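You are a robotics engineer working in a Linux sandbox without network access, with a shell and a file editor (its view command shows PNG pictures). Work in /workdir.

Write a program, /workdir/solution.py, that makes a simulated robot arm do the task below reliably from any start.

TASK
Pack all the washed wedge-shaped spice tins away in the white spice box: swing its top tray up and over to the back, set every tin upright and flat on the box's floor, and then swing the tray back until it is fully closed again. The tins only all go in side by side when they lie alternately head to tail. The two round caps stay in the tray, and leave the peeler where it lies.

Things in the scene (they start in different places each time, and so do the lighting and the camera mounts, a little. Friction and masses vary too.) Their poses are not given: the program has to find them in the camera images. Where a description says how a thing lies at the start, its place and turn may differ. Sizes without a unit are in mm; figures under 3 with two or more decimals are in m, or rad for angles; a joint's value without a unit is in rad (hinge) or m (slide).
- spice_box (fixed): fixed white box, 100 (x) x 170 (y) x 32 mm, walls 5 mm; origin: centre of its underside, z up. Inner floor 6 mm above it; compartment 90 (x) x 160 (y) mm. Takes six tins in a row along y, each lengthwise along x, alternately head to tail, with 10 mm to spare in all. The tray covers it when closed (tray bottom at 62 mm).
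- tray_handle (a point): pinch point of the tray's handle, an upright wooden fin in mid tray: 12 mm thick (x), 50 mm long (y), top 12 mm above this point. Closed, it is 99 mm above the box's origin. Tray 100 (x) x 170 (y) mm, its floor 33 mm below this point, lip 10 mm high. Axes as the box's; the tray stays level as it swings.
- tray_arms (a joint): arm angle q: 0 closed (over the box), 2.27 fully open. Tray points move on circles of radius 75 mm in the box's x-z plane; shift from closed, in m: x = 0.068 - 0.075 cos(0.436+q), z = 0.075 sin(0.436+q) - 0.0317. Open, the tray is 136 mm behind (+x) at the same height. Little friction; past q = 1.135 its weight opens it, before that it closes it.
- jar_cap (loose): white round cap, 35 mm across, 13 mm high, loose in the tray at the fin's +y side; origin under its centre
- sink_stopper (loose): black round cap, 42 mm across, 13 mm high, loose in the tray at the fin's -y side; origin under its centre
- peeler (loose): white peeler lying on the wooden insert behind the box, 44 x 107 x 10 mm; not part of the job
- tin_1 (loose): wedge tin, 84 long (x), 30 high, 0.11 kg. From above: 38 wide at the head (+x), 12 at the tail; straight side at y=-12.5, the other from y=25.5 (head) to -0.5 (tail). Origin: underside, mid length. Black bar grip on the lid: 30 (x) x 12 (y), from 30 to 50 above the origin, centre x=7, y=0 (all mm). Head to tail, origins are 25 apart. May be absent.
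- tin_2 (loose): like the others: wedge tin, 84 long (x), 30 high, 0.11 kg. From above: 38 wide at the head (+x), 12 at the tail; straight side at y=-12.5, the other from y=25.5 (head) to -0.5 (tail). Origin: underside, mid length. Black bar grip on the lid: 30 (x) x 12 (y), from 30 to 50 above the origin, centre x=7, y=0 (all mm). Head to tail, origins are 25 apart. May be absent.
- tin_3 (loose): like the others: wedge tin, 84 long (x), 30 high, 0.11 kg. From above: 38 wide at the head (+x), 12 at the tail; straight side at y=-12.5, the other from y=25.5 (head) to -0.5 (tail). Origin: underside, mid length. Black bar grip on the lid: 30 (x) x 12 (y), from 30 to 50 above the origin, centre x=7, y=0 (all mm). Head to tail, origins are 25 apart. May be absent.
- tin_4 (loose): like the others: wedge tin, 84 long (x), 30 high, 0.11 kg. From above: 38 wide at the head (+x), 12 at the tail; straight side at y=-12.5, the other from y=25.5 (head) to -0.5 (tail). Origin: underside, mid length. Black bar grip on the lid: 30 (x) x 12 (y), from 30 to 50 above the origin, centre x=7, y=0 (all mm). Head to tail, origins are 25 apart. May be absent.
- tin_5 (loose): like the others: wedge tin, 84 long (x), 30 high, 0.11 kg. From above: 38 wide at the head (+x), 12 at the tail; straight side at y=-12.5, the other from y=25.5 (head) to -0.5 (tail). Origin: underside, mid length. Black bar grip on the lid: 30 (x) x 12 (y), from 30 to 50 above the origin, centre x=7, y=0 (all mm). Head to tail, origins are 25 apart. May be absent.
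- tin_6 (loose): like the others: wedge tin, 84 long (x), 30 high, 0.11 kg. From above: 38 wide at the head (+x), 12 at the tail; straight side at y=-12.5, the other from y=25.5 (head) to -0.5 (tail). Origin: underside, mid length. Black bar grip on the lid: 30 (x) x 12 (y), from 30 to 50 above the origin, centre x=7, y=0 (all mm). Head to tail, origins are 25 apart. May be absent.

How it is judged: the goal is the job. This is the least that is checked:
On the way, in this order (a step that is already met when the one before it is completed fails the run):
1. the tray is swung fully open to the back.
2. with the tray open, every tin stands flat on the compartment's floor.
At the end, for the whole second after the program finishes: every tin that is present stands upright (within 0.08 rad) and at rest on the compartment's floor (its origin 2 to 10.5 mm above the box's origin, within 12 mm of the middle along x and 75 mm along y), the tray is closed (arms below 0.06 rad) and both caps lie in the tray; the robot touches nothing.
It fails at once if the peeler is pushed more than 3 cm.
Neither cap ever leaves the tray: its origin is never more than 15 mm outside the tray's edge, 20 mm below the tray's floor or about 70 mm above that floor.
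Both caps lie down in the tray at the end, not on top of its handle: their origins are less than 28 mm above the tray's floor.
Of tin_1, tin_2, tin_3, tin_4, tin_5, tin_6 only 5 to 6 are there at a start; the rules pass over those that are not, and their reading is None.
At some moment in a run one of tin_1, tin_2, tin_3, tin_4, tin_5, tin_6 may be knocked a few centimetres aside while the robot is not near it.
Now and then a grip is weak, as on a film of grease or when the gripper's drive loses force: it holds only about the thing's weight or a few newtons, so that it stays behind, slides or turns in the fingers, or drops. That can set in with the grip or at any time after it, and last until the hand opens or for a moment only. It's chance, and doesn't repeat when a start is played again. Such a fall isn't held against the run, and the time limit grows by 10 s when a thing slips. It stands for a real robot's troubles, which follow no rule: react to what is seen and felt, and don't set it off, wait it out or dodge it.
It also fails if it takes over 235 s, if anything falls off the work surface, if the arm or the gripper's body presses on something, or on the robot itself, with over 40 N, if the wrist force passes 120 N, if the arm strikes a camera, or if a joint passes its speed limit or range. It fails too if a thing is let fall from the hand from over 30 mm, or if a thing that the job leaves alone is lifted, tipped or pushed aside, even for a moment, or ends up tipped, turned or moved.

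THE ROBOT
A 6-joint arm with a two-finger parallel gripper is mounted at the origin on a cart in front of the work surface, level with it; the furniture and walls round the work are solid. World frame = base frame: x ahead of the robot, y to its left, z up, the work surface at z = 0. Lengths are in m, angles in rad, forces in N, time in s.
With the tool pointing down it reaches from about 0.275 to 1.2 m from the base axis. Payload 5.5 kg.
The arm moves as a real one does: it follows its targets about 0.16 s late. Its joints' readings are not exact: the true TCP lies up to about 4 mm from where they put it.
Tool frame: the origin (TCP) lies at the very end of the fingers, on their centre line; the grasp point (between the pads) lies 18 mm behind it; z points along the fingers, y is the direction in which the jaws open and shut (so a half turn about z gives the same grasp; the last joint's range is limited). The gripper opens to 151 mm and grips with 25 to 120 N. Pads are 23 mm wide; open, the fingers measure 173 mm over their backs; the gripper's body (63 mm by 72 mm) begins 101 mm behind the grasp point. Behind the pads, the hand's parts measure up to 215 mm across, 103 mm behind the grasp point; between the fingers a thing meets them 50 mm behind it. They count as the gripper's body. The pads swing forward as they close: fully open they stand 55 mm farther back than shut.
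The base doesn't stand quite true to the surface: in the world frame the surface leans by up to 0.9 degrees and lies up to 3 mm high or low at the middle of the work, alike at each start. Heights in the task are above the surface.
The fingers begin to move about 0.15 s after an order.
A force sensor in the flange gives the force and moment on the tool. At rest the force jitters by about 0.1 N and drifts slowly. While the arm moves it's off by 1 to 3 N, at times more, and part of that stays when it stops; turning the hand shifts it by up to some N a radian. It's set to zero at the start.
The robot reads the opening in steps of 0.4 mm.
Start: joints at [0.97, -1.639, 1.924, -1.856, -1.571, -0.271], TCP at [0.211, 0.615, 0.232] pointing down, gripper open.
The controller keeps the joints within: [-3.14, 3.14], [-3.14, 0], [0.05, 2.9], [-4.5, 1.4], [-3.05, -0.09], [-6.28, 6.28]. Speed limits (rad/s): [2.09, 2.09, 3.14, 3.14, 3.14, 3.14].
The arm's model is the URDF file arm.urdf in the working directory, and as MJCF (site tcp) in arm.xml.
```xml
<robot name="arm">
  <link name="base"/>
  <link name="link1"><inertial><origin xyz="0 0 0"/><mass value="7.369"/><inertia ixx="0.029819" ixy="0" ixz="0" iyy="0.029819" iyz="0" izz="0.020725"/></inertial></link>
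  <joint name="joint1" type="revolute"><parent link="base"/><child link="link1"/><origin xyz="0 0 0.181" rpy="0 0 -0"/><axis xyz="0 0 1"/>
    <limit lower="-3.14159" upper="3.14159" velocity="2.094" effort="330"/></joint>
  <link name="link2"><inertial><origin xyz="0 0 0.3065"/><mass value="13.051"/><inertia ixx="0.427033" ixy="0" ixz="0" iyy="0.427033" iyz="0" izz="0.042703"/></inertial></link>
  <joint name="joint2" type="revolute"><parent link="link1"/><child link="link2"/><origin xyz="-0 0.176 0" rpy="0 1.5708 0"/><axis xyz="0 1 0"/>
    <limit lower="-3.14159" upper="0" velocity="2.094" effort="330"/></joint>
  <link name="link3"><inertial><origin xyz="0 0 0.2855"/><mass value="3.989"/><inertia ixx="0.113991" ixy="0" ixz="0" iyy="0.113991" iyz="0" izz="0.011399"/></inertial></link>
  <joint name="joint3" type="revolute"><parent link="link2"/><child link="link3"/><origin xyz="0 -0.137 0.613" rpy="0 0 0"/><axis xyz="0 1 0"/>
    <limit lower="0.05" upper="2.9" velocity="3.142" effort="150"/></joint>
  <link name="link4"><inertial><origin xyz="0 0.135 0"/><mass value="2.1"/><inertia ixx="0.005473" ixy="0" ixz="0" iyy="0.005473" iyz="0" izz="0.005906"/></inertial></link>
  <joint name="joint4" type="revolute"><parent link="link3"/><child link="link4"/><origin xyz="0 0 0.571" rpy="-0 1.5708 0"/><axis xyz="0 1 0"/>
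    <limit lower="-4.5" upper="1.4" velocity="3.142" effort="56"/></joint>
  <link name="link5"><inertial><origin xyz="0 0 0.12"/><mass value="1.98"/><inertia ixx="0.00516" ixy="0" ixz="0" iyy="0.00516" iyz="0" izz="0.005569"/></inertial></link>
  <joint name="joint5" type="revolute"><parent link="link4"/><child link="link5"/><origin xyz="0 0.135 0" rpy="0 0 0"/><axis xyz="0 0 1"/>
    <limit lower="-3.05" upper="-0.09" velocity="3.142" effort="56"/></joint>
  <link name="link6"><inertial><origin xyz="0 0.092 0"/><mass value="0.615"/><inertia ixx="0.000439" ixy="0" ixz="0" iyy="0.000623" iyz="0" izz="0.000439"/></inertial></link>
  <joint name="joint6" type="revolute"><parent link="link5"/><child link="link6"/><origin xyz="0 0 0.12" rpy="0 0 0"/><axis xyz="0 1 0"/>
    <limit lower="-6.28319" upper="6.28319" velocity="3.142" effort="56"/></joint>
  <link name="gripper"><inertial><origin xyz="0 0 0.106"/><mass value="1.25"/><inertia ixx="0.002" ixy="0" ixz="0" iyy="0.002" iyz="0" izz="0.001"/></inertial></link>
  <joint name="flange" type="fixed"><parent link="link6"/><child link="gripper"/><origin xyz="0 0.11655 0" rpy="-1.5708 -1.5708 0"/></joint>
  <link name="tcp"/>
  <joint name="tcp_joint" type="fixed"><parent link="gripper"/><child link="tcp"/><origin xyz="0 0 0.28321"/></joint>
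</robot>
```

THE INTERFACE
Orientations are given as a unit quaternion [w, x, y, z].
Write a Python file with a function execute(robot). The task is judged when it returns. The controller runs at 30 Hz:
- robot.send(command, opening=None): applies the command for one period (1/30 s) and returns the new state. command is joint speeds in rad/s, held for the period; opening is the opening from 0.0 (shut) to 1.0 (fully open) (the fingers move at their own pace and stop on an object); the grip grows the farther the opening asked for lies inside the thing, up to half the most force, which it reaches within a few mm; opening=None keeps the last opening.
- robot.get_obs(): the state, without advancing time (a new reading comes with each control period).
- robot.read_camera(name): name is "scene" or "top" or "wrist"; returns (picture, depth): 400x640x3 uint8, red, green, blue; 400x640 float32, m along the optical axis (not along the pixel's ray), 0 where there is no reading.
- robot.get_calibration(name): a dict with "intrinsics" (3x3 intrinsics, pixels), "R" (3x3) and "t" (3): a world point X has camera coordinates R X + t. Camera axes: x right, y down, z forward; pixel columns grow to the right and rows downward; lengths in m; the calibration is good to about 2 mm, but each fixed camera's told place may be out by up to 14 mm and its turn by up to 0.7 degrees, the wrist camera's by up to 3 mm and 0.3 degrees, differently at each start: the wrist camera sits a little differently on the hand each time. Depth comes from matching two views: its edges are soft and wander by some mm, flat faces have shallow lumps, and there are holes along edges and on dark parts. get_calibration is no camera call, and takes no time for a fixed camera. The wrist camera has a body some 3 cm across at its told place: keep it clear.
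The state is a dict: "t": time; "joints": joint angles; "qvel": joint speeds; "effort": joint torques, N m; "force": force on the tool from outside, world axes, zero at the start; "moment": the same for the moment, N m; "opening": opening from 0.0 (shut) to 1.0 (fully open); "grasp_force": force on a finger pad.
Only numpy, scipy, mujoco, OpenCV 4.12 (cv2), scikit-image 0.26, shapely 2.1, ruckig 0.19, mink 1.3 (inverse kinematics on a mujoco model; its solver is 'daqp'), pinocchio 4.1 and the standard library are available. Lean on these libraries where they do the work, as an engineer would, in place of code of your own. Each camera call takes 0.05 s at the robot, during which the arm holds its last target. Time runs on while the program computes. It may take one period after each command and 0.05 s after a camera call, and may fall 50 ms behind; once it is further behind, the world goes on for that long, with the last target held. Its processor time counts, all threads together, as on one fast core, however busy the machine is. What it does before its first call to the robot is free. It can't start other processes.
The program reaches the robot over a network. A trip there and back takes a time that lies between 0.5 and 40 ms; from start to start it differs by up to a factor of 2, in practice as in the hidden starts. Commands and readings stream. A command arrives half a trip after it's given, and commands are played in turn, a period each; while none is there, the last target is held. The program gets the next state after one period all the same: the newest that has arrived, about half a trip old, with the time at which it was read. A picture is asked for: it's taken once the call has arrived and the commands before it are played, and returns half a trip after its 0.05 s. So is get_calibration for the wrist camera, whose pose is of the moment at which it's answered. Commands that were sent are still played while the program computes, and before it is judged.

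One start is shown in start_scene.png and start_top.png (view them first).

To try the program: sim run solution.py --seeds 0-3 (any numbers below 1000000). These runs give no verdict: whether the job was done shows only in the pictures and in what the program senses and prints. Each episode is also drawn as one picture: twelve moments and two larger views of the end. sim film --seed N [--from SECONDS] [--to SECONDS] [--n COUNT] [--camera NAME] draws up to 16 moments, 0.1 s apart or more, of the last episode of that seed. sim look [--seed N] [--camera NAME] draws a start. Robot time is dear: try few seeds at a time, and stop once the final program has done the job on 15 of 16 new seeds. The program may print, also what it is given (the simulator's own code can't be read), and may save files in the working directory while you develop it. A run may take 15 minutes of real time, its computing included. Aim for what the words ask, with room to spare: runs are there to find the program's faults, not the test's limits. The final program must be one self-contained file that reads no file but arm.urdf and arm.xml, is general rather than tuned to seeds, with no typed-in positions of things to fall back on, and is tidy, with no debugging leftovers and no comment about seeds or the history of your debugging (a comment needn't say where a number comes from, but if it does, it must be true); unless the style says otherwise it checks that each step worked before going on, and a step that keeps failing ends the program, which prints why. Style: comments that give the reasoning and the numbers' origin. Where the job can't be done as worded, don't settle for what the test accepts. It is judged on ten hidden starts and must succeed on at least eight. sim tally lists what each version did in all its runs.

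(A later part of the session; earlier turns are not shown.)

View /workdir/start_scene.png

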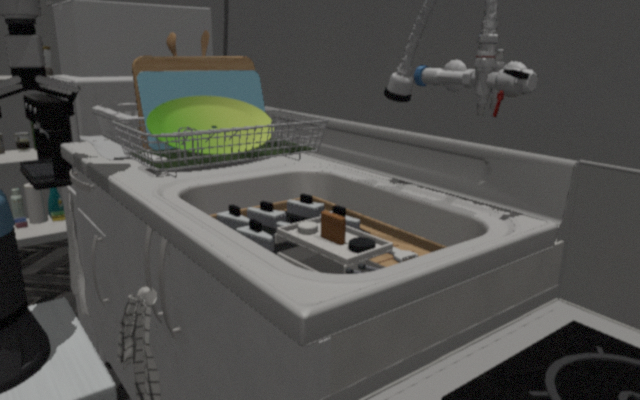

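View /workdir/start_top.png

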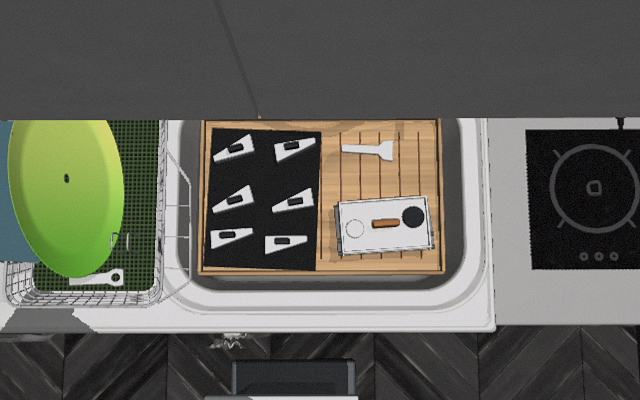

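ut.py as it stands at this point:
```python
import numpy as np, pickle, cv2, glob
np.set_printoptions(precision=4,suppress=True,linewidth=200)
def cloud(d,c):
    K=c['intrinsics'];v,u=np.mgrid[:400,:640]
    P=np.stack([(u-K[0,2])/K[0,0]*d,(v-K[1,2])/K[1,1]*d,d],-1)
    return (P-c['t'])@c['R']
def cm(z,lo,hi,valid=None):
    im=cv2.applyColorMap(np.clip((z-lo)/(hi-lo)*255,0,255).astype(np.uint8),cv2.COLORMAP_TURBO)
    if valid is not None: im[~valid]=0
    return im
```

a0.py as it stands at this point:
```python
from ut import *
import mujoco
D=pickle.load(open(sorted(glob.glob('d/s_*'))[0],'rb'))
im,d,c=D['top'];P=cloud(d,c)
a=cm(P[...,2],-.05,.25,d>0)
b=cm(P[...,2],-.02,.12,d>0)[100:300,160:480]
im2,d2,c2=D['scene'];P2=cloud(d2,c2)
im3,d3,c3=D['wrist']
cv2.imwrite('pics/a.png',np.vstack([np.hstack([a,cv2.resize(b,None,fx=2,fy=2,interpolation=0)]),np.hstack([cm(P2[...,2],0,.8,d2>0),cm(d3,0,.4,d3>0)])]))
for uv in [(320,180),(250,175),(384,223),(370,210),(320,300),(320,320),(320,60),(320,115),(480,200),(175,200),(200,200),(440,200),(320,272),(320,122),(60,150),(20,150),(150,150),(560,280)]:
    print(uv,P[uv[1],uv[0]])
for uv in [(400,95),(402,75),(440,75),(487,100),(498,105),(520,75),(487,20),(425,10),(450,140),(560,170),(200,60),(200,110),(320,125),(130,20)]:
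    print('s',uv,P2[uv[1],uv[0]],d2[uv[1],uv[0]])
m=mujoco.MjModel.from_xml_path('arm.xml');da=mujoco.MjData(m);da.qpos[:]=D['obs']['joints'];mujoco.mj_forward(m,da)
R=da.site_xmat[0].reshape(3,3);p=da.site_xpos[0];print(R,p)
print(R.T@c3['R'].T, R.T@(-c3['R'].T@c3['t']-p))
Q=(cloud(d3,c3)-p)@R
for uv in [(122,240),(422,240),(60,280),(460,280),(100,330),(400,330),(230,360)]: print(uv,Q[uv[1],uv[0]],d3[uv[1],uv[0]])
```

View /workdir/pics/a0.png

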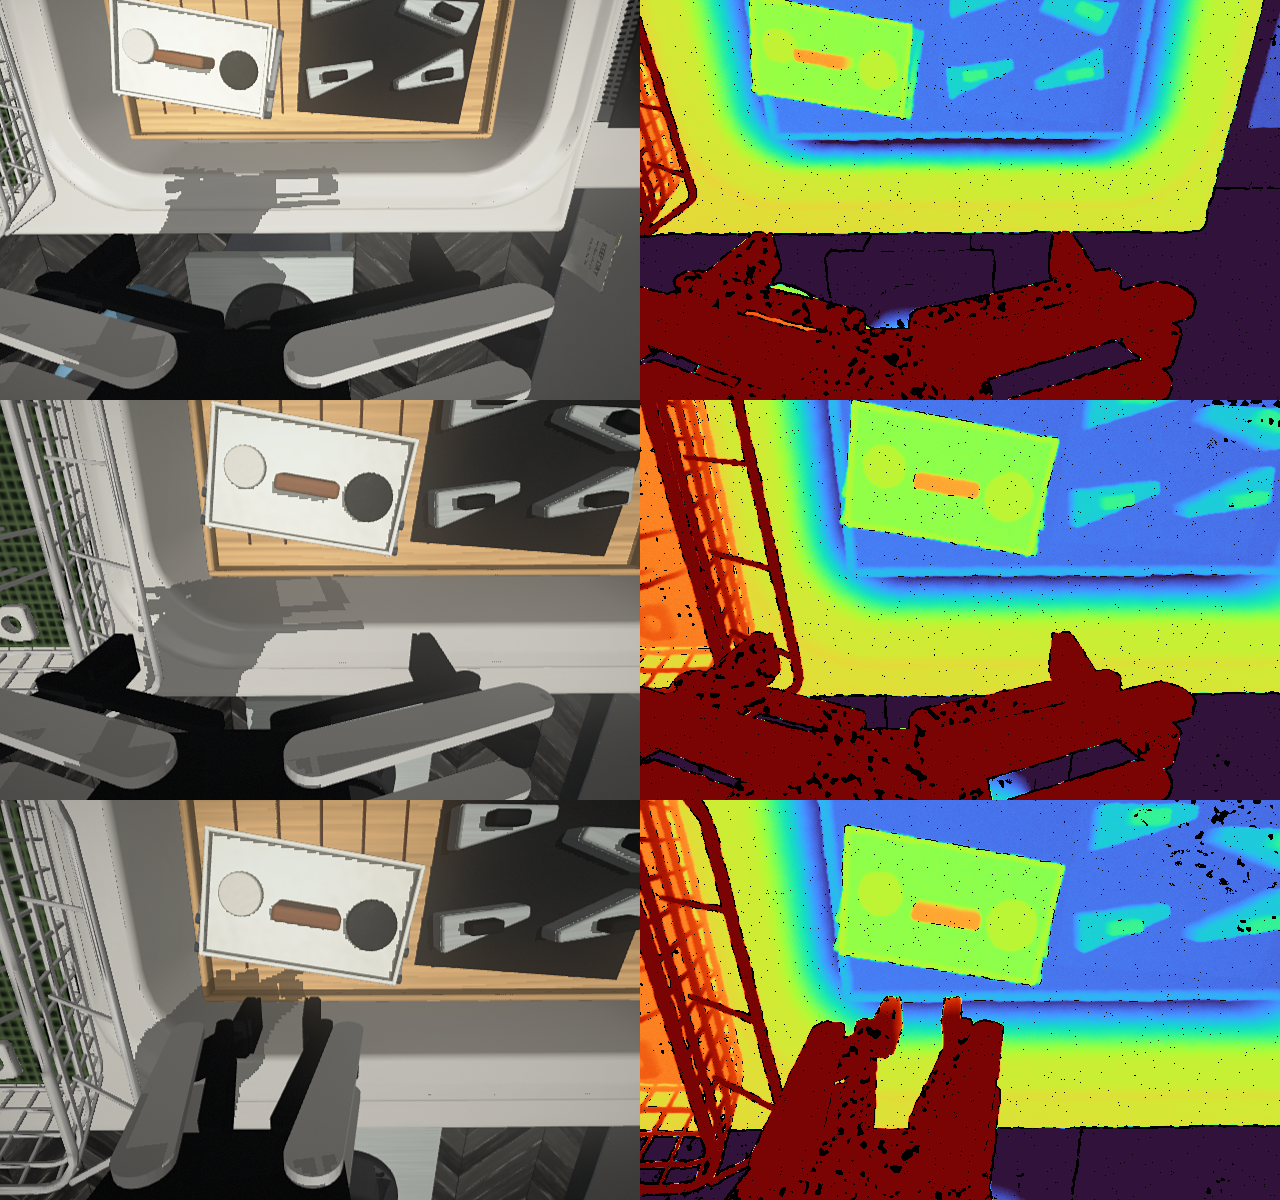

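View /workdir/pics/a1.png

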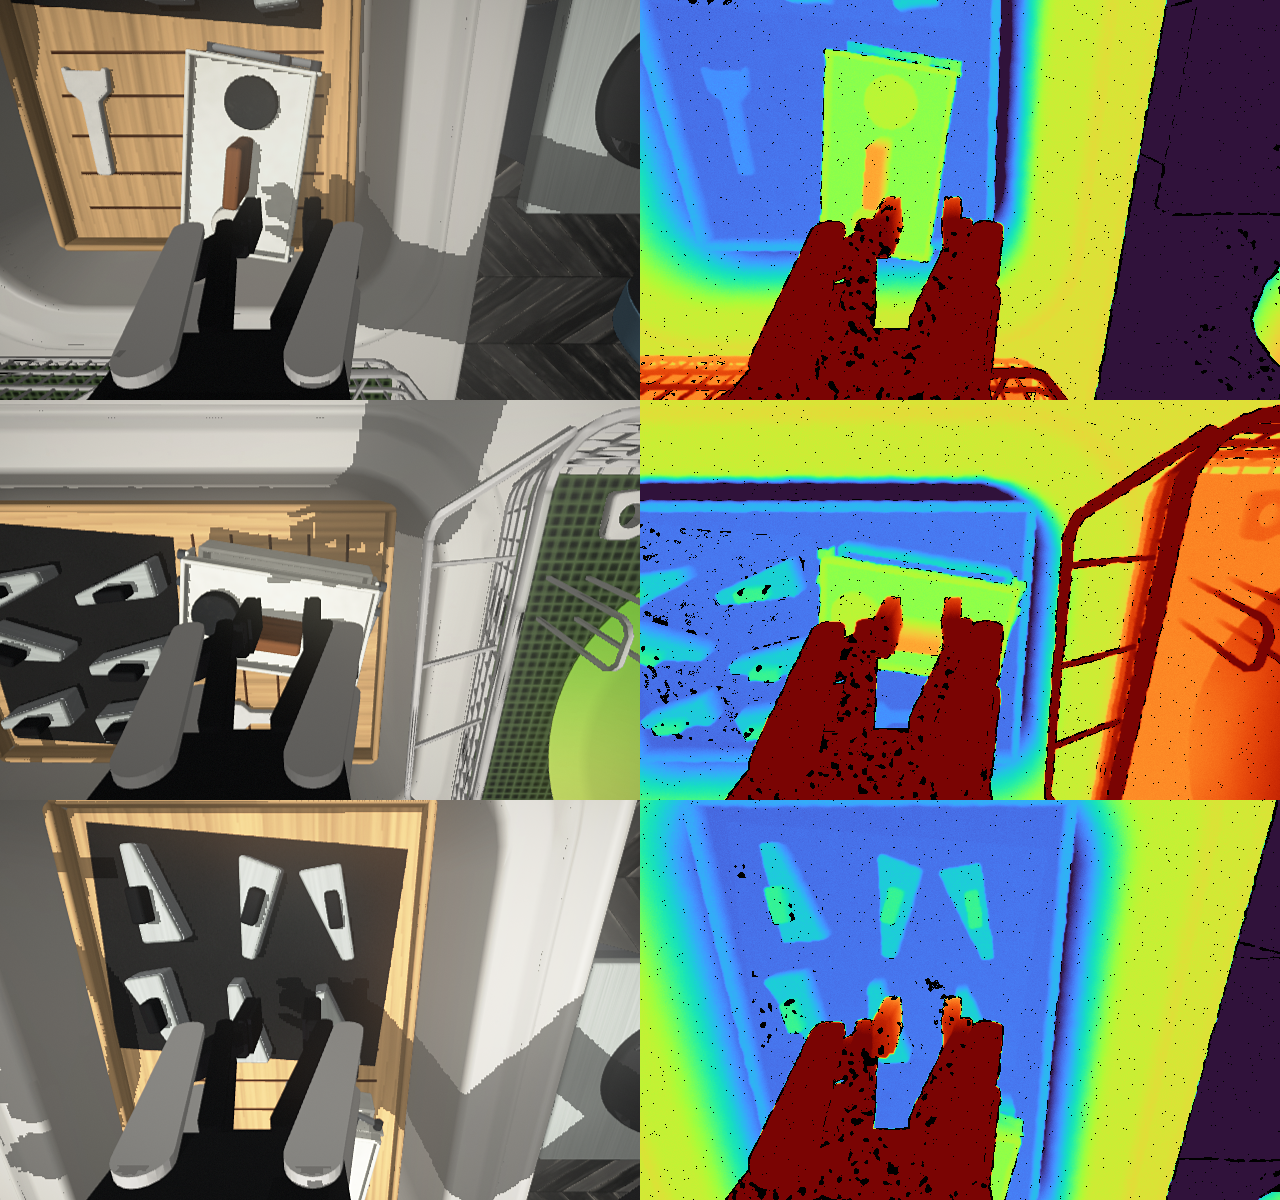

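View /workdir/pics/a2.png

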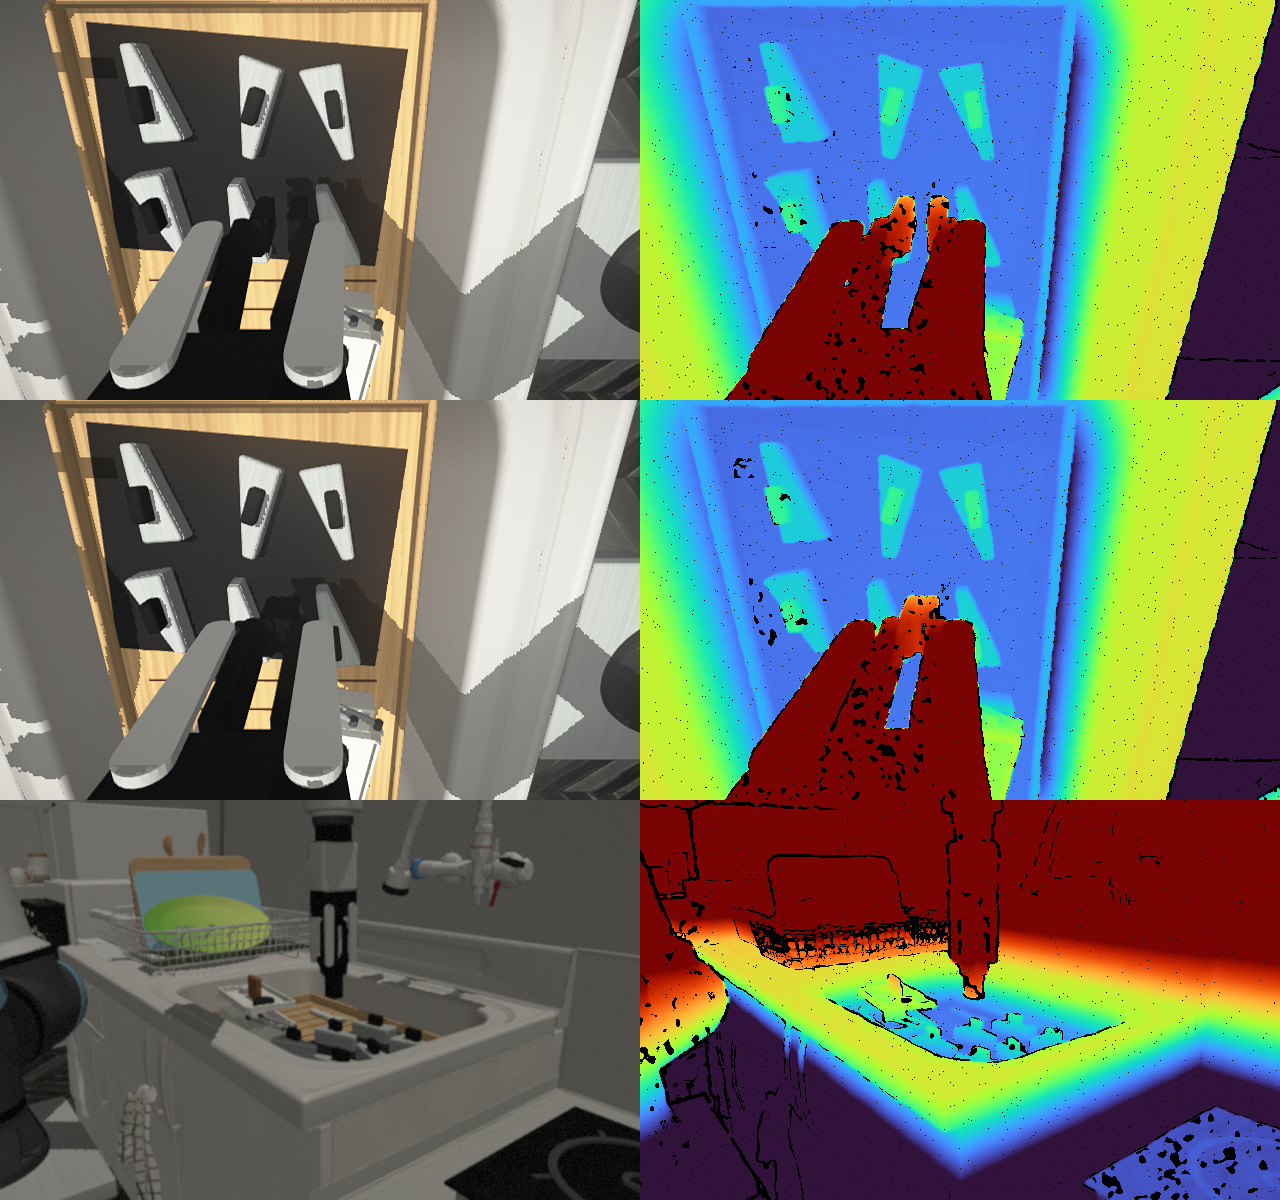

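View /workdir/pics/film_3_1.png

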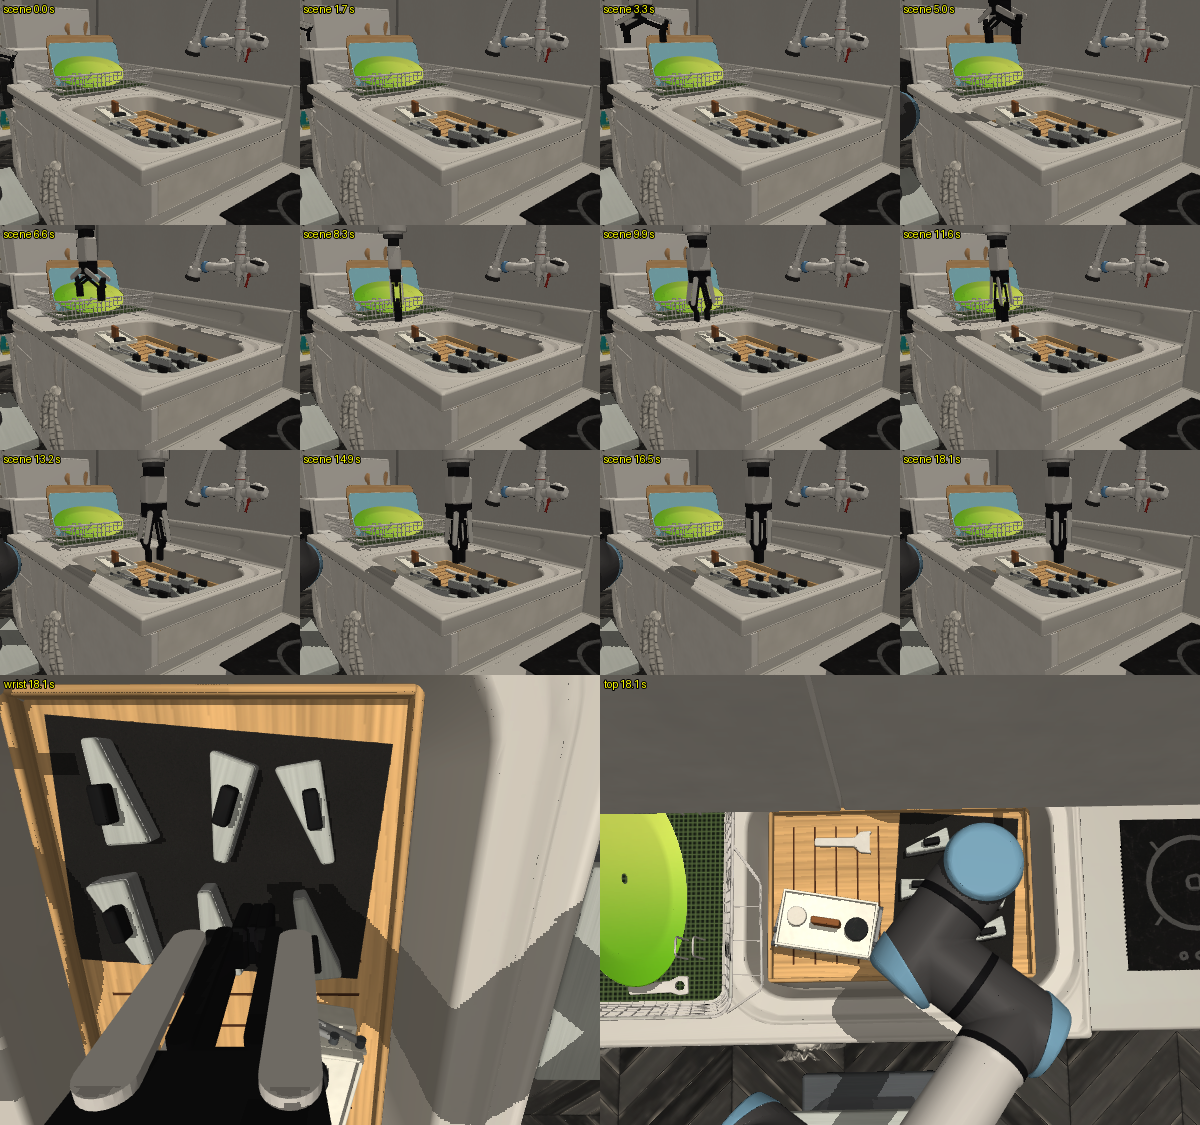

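```bash
cd /workdir; cat >> ut.py <<'E'
def ortho(P,C,x0,x1,y0,y1,s=3000,r=2):
    im=np.zeros((int((x1-x0)*s),int((y1-y0)*s),3),np.uint8);o=np.argsort(P[:,2]);P=P[o];C=C[o]
    v=((x1-P[:,0])*s).astype(int);u=((y1-P[:,1])*s).astype(int)
    k=(u>=0)&(v>=0)&(u<im.shape[1]-r)&(v<im.shape[0]-r)
    u,v,C=u[k],v[k],C[k]
    uu=(u[:,None]+np.arange(r*r)%r).ravel();vv=(v[:,None]+np.arange(r*r)//r).ravel()
    im[vv,uu]=np.repeat(C,r*r,0)
    return im
E
cat > a3.py <<'E'
from ut import *
S,L=pickle.load(open('d/p1.pkl','rb'))
im,d,c=S[7][:3];P=cloud(d,c);k=(d>0)&(P[...,2]<.15)
a=ortho(P[k],cm(P[...,2],.07,.14)[k],.40,.68,-.32,-.17,4000,4)
b=ortho(P[k],im[k][:,::-1],.40,.68,-.32,-.17,4000,4)
cr=np.vstack([cv2.resize(x[30:170,210:370],None,fx=4,fy=4,interpolation=0) for x in (im[...,::-1],cm(P[...,2],.07,.14,d>0))])
cv2.imwrite('pics/a.png',np.hstack([a,b,cr[:a.shape[0]]]))
for i in range(0,8):
    im,d,c=S[i][:3];P=cloud(d,c);k=(d>0)&(abs(P[...,2]-.08)<.008)&(P[...,0]>.41)&(P[...,0]<.68)&(P[...,1]>-.3)&(P[...,1]<.15)
    Q=P[k]
    for it in range(4):
        A=np.c_[Q[:,0]-.5,Q[:,1],np.ones(len(Q))];w=np.linalg.lstsq(A,Q[:,2],rcond=None)[0];r=Q[:,2]-A@w;Q=Q[abs(r)<2*r.std()]
    f=(d>0)&(P[...,2]>.184)&(P[...,2]<.196)&(np.hypot(P[...,0]-.487,P[...,1]-.062)<.04)
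    print(i,w,r.std(),len(Q),P[f].mean(0) if f.any() else 0,f.sum())
im,d,c=S[7][:3];P=cloud(d,c)
print(P[105,235:290,2]*1000); print(im[105,235:290,1])
print(P[70,230:290,2]*1000); print(im[70,230:290,1])
E
python3 a3.py
```

View /workdir/pics/a.png

```text
0 [-0.0141  0.008   0.0822] 0.0025887374608517923 16383 [0.4874 0.0637 0.1896] 106
1 [-0.0007  0.0014  0.0878] 0.00036329362887258166 2765 [0.4988 0.0476 0.1908] 107
2 [-0.0029  0.0028  0.0877] 0.000479369281923178 13977 [0.4997 0.049  0.1913] 145
3 [-0.004   0.0029  0.0877] 0.00047773456118915125 18643 [0.5015 0.0482 0.1908] 201
4 [-0.0031  0.0036  0.0877] 0.00042810326171351023 12635 [0.4982 0.0466 0.1909] 298
5 [-0.0024  0.0014  0.0877] 0.0003776087994671393 7913 [0.4977 0.0541 0.1902] 378
6 [-0.001   0.0023  0.088 ] 0.0003786258520751643 14499 0 0
7 [-0.001   0.0026  0.088 ] 0.00039427440686459997 14441 0 0
[ 87.9456  87.4187  88.5314  88.4275  97.1322 111.2195 115.6112 117.1615 123.02   133.8044 136.3365 136.8323 137.4119 137.264  136.0122 136.1552 137.6526 136.4384 136.6109 137.4445 136.4137 136.6161
 135.3666 133.9306 130.9191 125.3084 120.7756 118.4666 116.9206 116.7756 115.1154 117.4628 116.7298 115.6184 114.1228 113.089  110.3049 101.4894  95.4018  89.7009  88.3735  87.5768  89.1083  88.6535
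  86.4632  88.3749  87.1561  88.5138  88.1644  87.7433  87.7937  86.5759  88.2229  87.4462  88.3086]
[ 55  57  58  55  43 193 227 238 246 108  45  51  54  53  54  54  55  57  56  55  56  54  49  48  44  41  37 123 133 132 128 124 199 194 163 105  84  86  81  52  48  49  50  51  50  52  60  60  61
  60  61  62  61  61  61]
[ 86.6651  88.2958  88.5621  88.1104  87.7274  89.3196  87.7419  88.3254  93.7381 111.0755 116.1899 117.1319 116.7168 116.8592 116.9118 114.8473 116.2913 116.6204 117.0969 116.2447 116.9033 116.5698
 114.819  115.6394 116.1447 115.7879 115.6865 115.5397 116.4345 116.2682 116.5909 115.6609 117.3139 116.6501 116.7454 116.2927 116.4064 117.7852 116.0717 116.4482 116.7033 115.8317 116.8376 116.0072
 116.3705 116.3359 116.272  116.5994 115.4552 111.4727 108.3814 104.283   98.575   91.7733  88.4385  87.4171  88.722   87.6424  88.1388  87.9439]
[ 59  59  60  60  60  60  61  58  55 204 226 229 227 226 225 229 231 231 226 228 230 234 233 231 227 224 226 230 231 230 229 229 226 225 223 225 225 226 227 227 226 227 227 225 225 220 210 209 184
 142 186 107  92  90  68  66  67  67  67  66]
```

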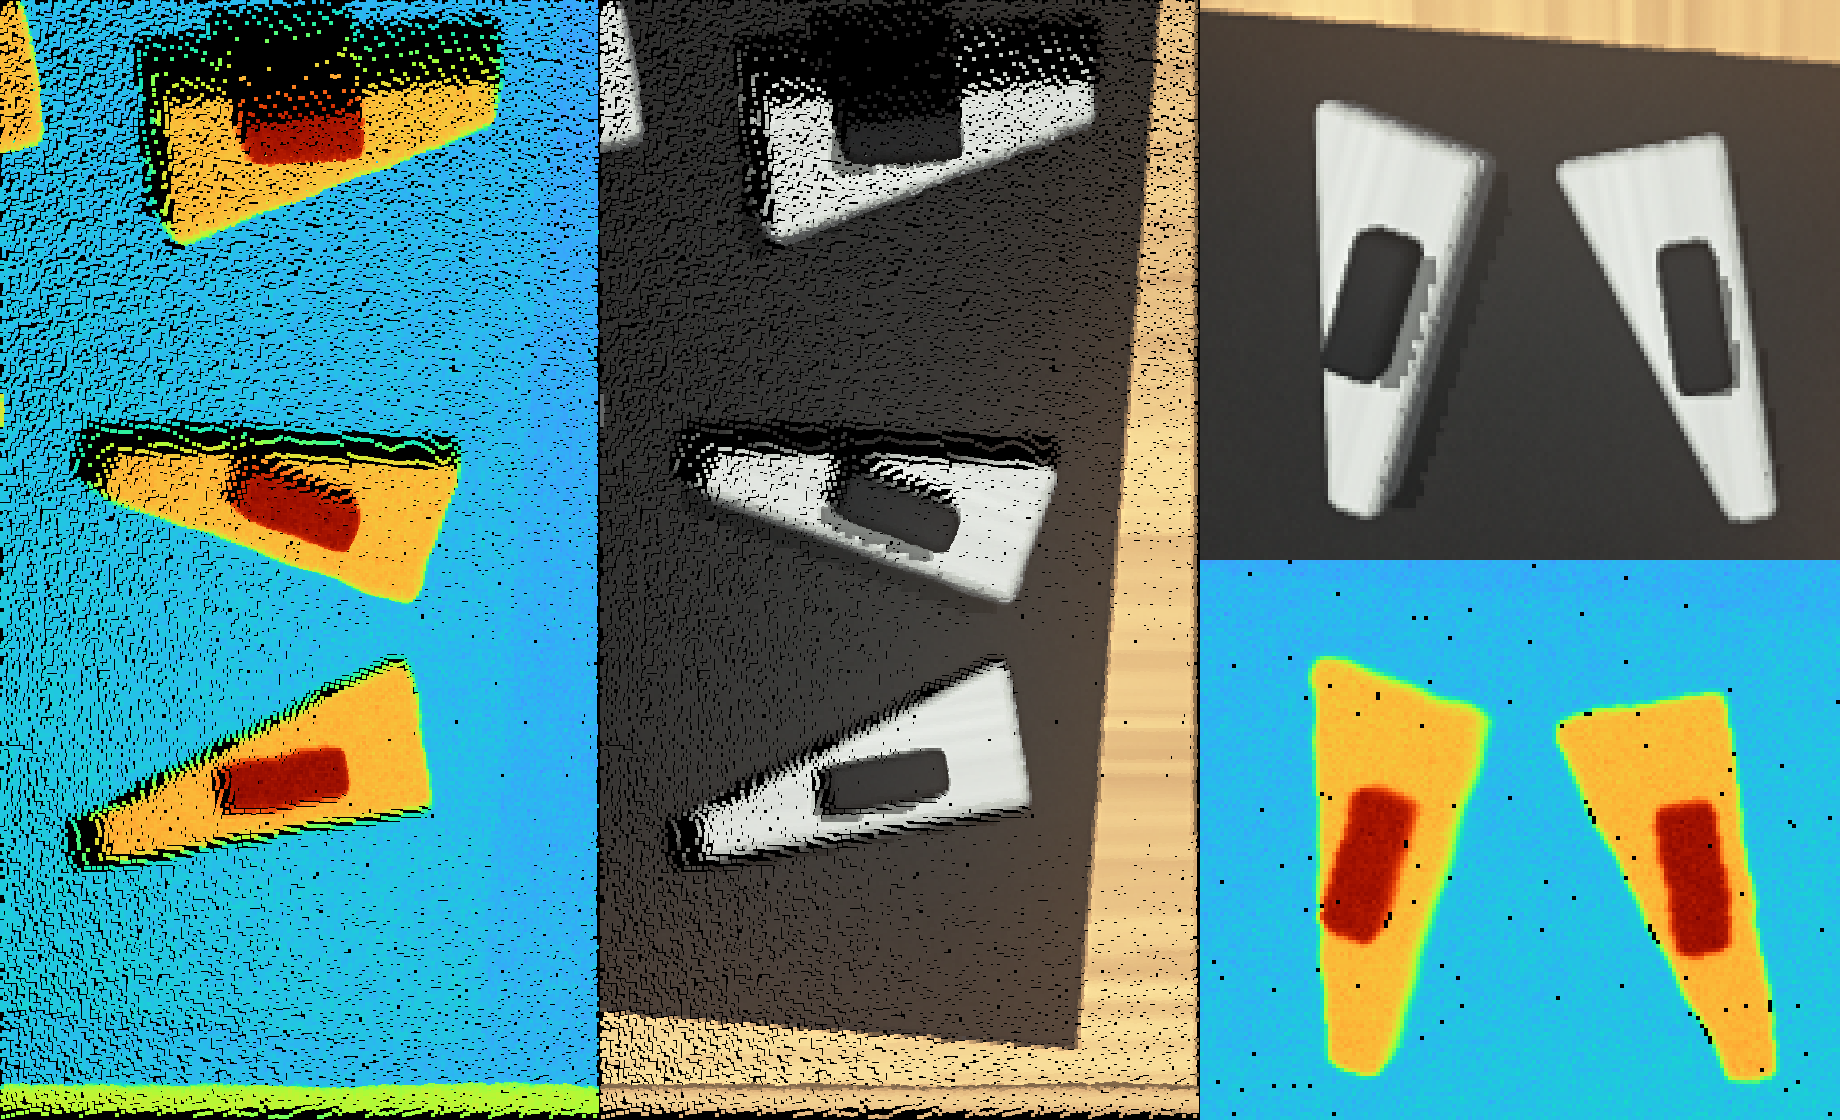

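```bash
cd /workdir; cat > vis.py <<'E'
import cv2
import numpy as np
from scipy import ndimage
from scipy.optimize import least_squares
from scipy.spatial.transform import Rotation

def frame(x=0.0, y=0.0, z=0.0, yaw=0.0, pitch=0.0, roll=0.0):
    T = np.eye(4)
    T[:3, :3] = Rotation.from_euler("ZYX", [yaw, pitch, roll]).as_matrix()
    T[:3, 3] = x, y, z
    return T
def into(T, points):
    return (points - T[:3, 3]) @ T[:3, :3]
def rectangle(cx, lx, ly):
    return np.array([[-1, -1], [1, -1], [1, 1], [-1, 1]]) * [lx / 2, ly / 2] + [cx, 0]
def outside(polygon, xy):
    edges = np.roll(polygon, -1, axis=0) - polygon
    normals = edges[:, ::-1] * [1, -1] / np.linalg.norm(edges, axis=1)[:, None]
    return (xy @ normals.T - (polygon * normals).sum(1)).max(-1)
class View:
    def __init__(s, picture, depth, K, camera):
        s.valid = depth > 0
        near = ndimage.distance_transform_edt(~s.valid, return_distances=False, return_indices=True)
        depth = depth[tuple(near)]
        v, u = np.indices(depth.shape)
        rays = np.dstack([(u - K[0, 2]) / K[0, 0], (v - K[1, 2]) / K[1, 1], np.ones(depth.shape)])
        s.points = (rays * depth[..., None]) @ camera[:3, :3].T + camera[:3, 3]
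        s.hsv = cv2.cvtColor(picture, cv2.COLOR_RGB2HSV)
        s.camera=camera; s.K=K
def camT(c):
    T=np.eye(4);T[:3,:3]=c['R'].T;T[:3,3]=-c['R'].T@c['t'];return T
def fit_plane(p):
    A = np.c_[p[:, :2], np.ones(len(p))]
    keep = np.ones(len(p), bool)
    for _ in range(4):
        w = np.linalg.lstsq(A[keep], p[keep, 2], rcond=None)[0]
        r = abs(p[:, 2] - A @ w)
        keep = r < 3 * np.median(r) + 1e-4
    return w
def brink(p, top, drop):
    z = p[..., 2]
    lower = cv2.dilate((z < top - drop).astype(np.uint8), cv2.getStructuringElement(cv2.MORPH_CROSS,(3,3))) > 0
    return p[lower & (z >= top-drop) & (z < top + 0.004)][:, :2]
def fit_outline(pairs, reach):
    pairs = [(poly, xy[abs(outside(poly, xy)) < reach]) for poly, xy in pairs]
    def residual(w):
        c, s = np.cos(w[2]), np.sin(w[2])
        return np.concatenate([outside(poly, (xy - w[:2]) @ [[c, -s], [s, c]]) - w[3] for poly, xy in pairs]+[[w[3]*3]])
    r = least_squares(residual, np.zeros(4), loss="cauchy", f_scale=0.001, x_scale=[1, 1, 20, 1], max_nfev=30)
    return r.x, r.fun
E
cat > a4.py <<'E'
from ut import *
from vis import *
import time
S,L=pickle.load(open('d/p1.pkl','rb'))
for i in range(1,6):
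    im,d,c=S[i][:3];t=time.time();V=View(im,d,c['intrinsics'],camT(c));t1=time.time()
    T=frame(.499,.049,.0877,-.17)
    p=into(T,V.points)
    k=(outside(rectangle(0,.08,.15),p[...,:2])<0)&(abs(p[...,2]-.066)<.005)
    w=fit_plane(p[k]);f=(outside(rectangle(0,.02,.06),p[...,:2])<0)&(abs(p[...,2]-.11)<.005)
    print(i,w,np.median(p[f][:,2]))
    for top,drop in [(.066,.004),(.066,.008),(.076,.006)]:
      T=frame(.499,.049,.0877,-.17)
      for reach in (.01,.003):
        p=into(T,V.points);p[...,2]=np.where((p[...,2]>top)&(p[...,2]<.08),top,p[...,2])
        w,r=fit_outline([(rectangle(0,.1,.17),brink(p,top,drop))],reach);T=T@frame(w[0],w[1],0,w[2])
      print('  tray',top,drop,T[:2,3]*1000,np.arctan2(T[1,0],T[0,0]),w[3]*1000,np.median(abs(r))*1000,len(r))
    for reach in (.01,.003):
        p=into(T,V.points)
        w,r=fit_outline([(rectangle(0,.012,.05),brink(p,.11,.005))],reach);T=T@frame(w[0],w[1],0,w[2])
    print('  fin',T[:2,3]*1000,np.arctan2(T[1,0],T[0,0]),w[3]*1000,np.median(abs(r))*1000,len(r),t1-t,time.time()-t1)
E
OMP_NUM_THREADS=1 python3 a4.py
```

```text
1 [-0.0094  0.0091  0.0687] 0.11312370152481764
  tray 0.066 0.004 [498.7449  48.7582] -0.16959795427123803 0.006769886921654936 0.6800360288368654 420
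  tray 0.066 0.008 [498.6061  49.1007] -0.16477716473797585 0.2865533505954143 0.6769262744700022 415
  tray 0.076 0.006 [498.6572  46.9577] -0.16216613941361985 -1.4617455762039526 0.549713571994858 470
  fin [499.1     47.3671] -0.17122415881303807 -0.6775308174795609 0.34639429149564954 116 0.24816536903381348 0.3078491687774658
2 [-0.0123  0.0089  0.0673] 0.11188814474938664
  tray 0.066 0.004 [498.6693  48.2975] -0.16711160593628155 0.34179306381251673 0.7741959381950418 581
  tray 0.066 0.008 [498.6035  48.4539] -0.16791319407232344 0.6236100414204881 0.6984009306742547 524
  tray 0.076 0.006 [498.7084  48.3527] -0.16676708948641872 -0.9821356200392204 0.6556309641687105 685
  fin [499.384   48.3871] -0.17517924437068755 -0.7913438127946408 0.26659347455939164 150 0.023844003677368164 0.26169371604919434
3 [-0.0117  0.0092  0.0673] 0.11170989423161738
  tray 0.066 0.004 [498.0178  47.8653] -0.17031178042346348 0.5598628526009092 0.594111191460843 593
  tray 0.066 0.008 [498.0152  47.6839] -0.16968302735816398 0.6569784250923146 0.5263206848544095 544
  tray 0.076 0.006 [499.0861  48.1537] -0.1668346295665654 -1.003613127253081 0.6694338742437879 761
  fin [499.7032  47.7597] -0.16407249349216677 -0.5820844869874953 0.2895813913671185 158 0.024257659912109375 0.31461024284362793
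4 [-0.0096  0.0083  0.0673] 0.11167057148525286
  tray 0.066 0.004 [502.5729  47.8814] -0.16327184269932485 0.0053407557199028335 0.43794448276613523 507
  tray 0.066 0.008 [502.6286  47.98  ] -0.16397947025431653 0.12091584018737234 0.3759795415621943 479
  tray 0.076 0.006 [501.6088  47.1971] -0.16533241103580695 -1.1734498877299762 0.44557128965522586 593
  fin [501.8356  47.459 ] -0.17731199991605612 -0.2475841914415295 0.41575381257338795 150 0.024470806121826172 0.18342971801757812
5 [-0.0104  0.0055  0.0673] 0.11152768065284017
  tray 0.066 0.004 [502.9585  44.1357] -0.16685981007556835 1.1591987575565 0.6629493476436152 330
  tray 0.066 0.008 [504.0177  44.2956] -0.17359943720679108 1.1864039524321555 0.7638868574644058 286
  tray 0.076 0.006 [499.9939  45.4605] -0.16835294063480233 -1.4794459516582597 0.5482432582147728 448
  fin [500.6348  43.3803] -0.17762149936136193 -0.4244022613692241 0.5531005642321525 97 0.02456355094909668 0.22719764709472656
```

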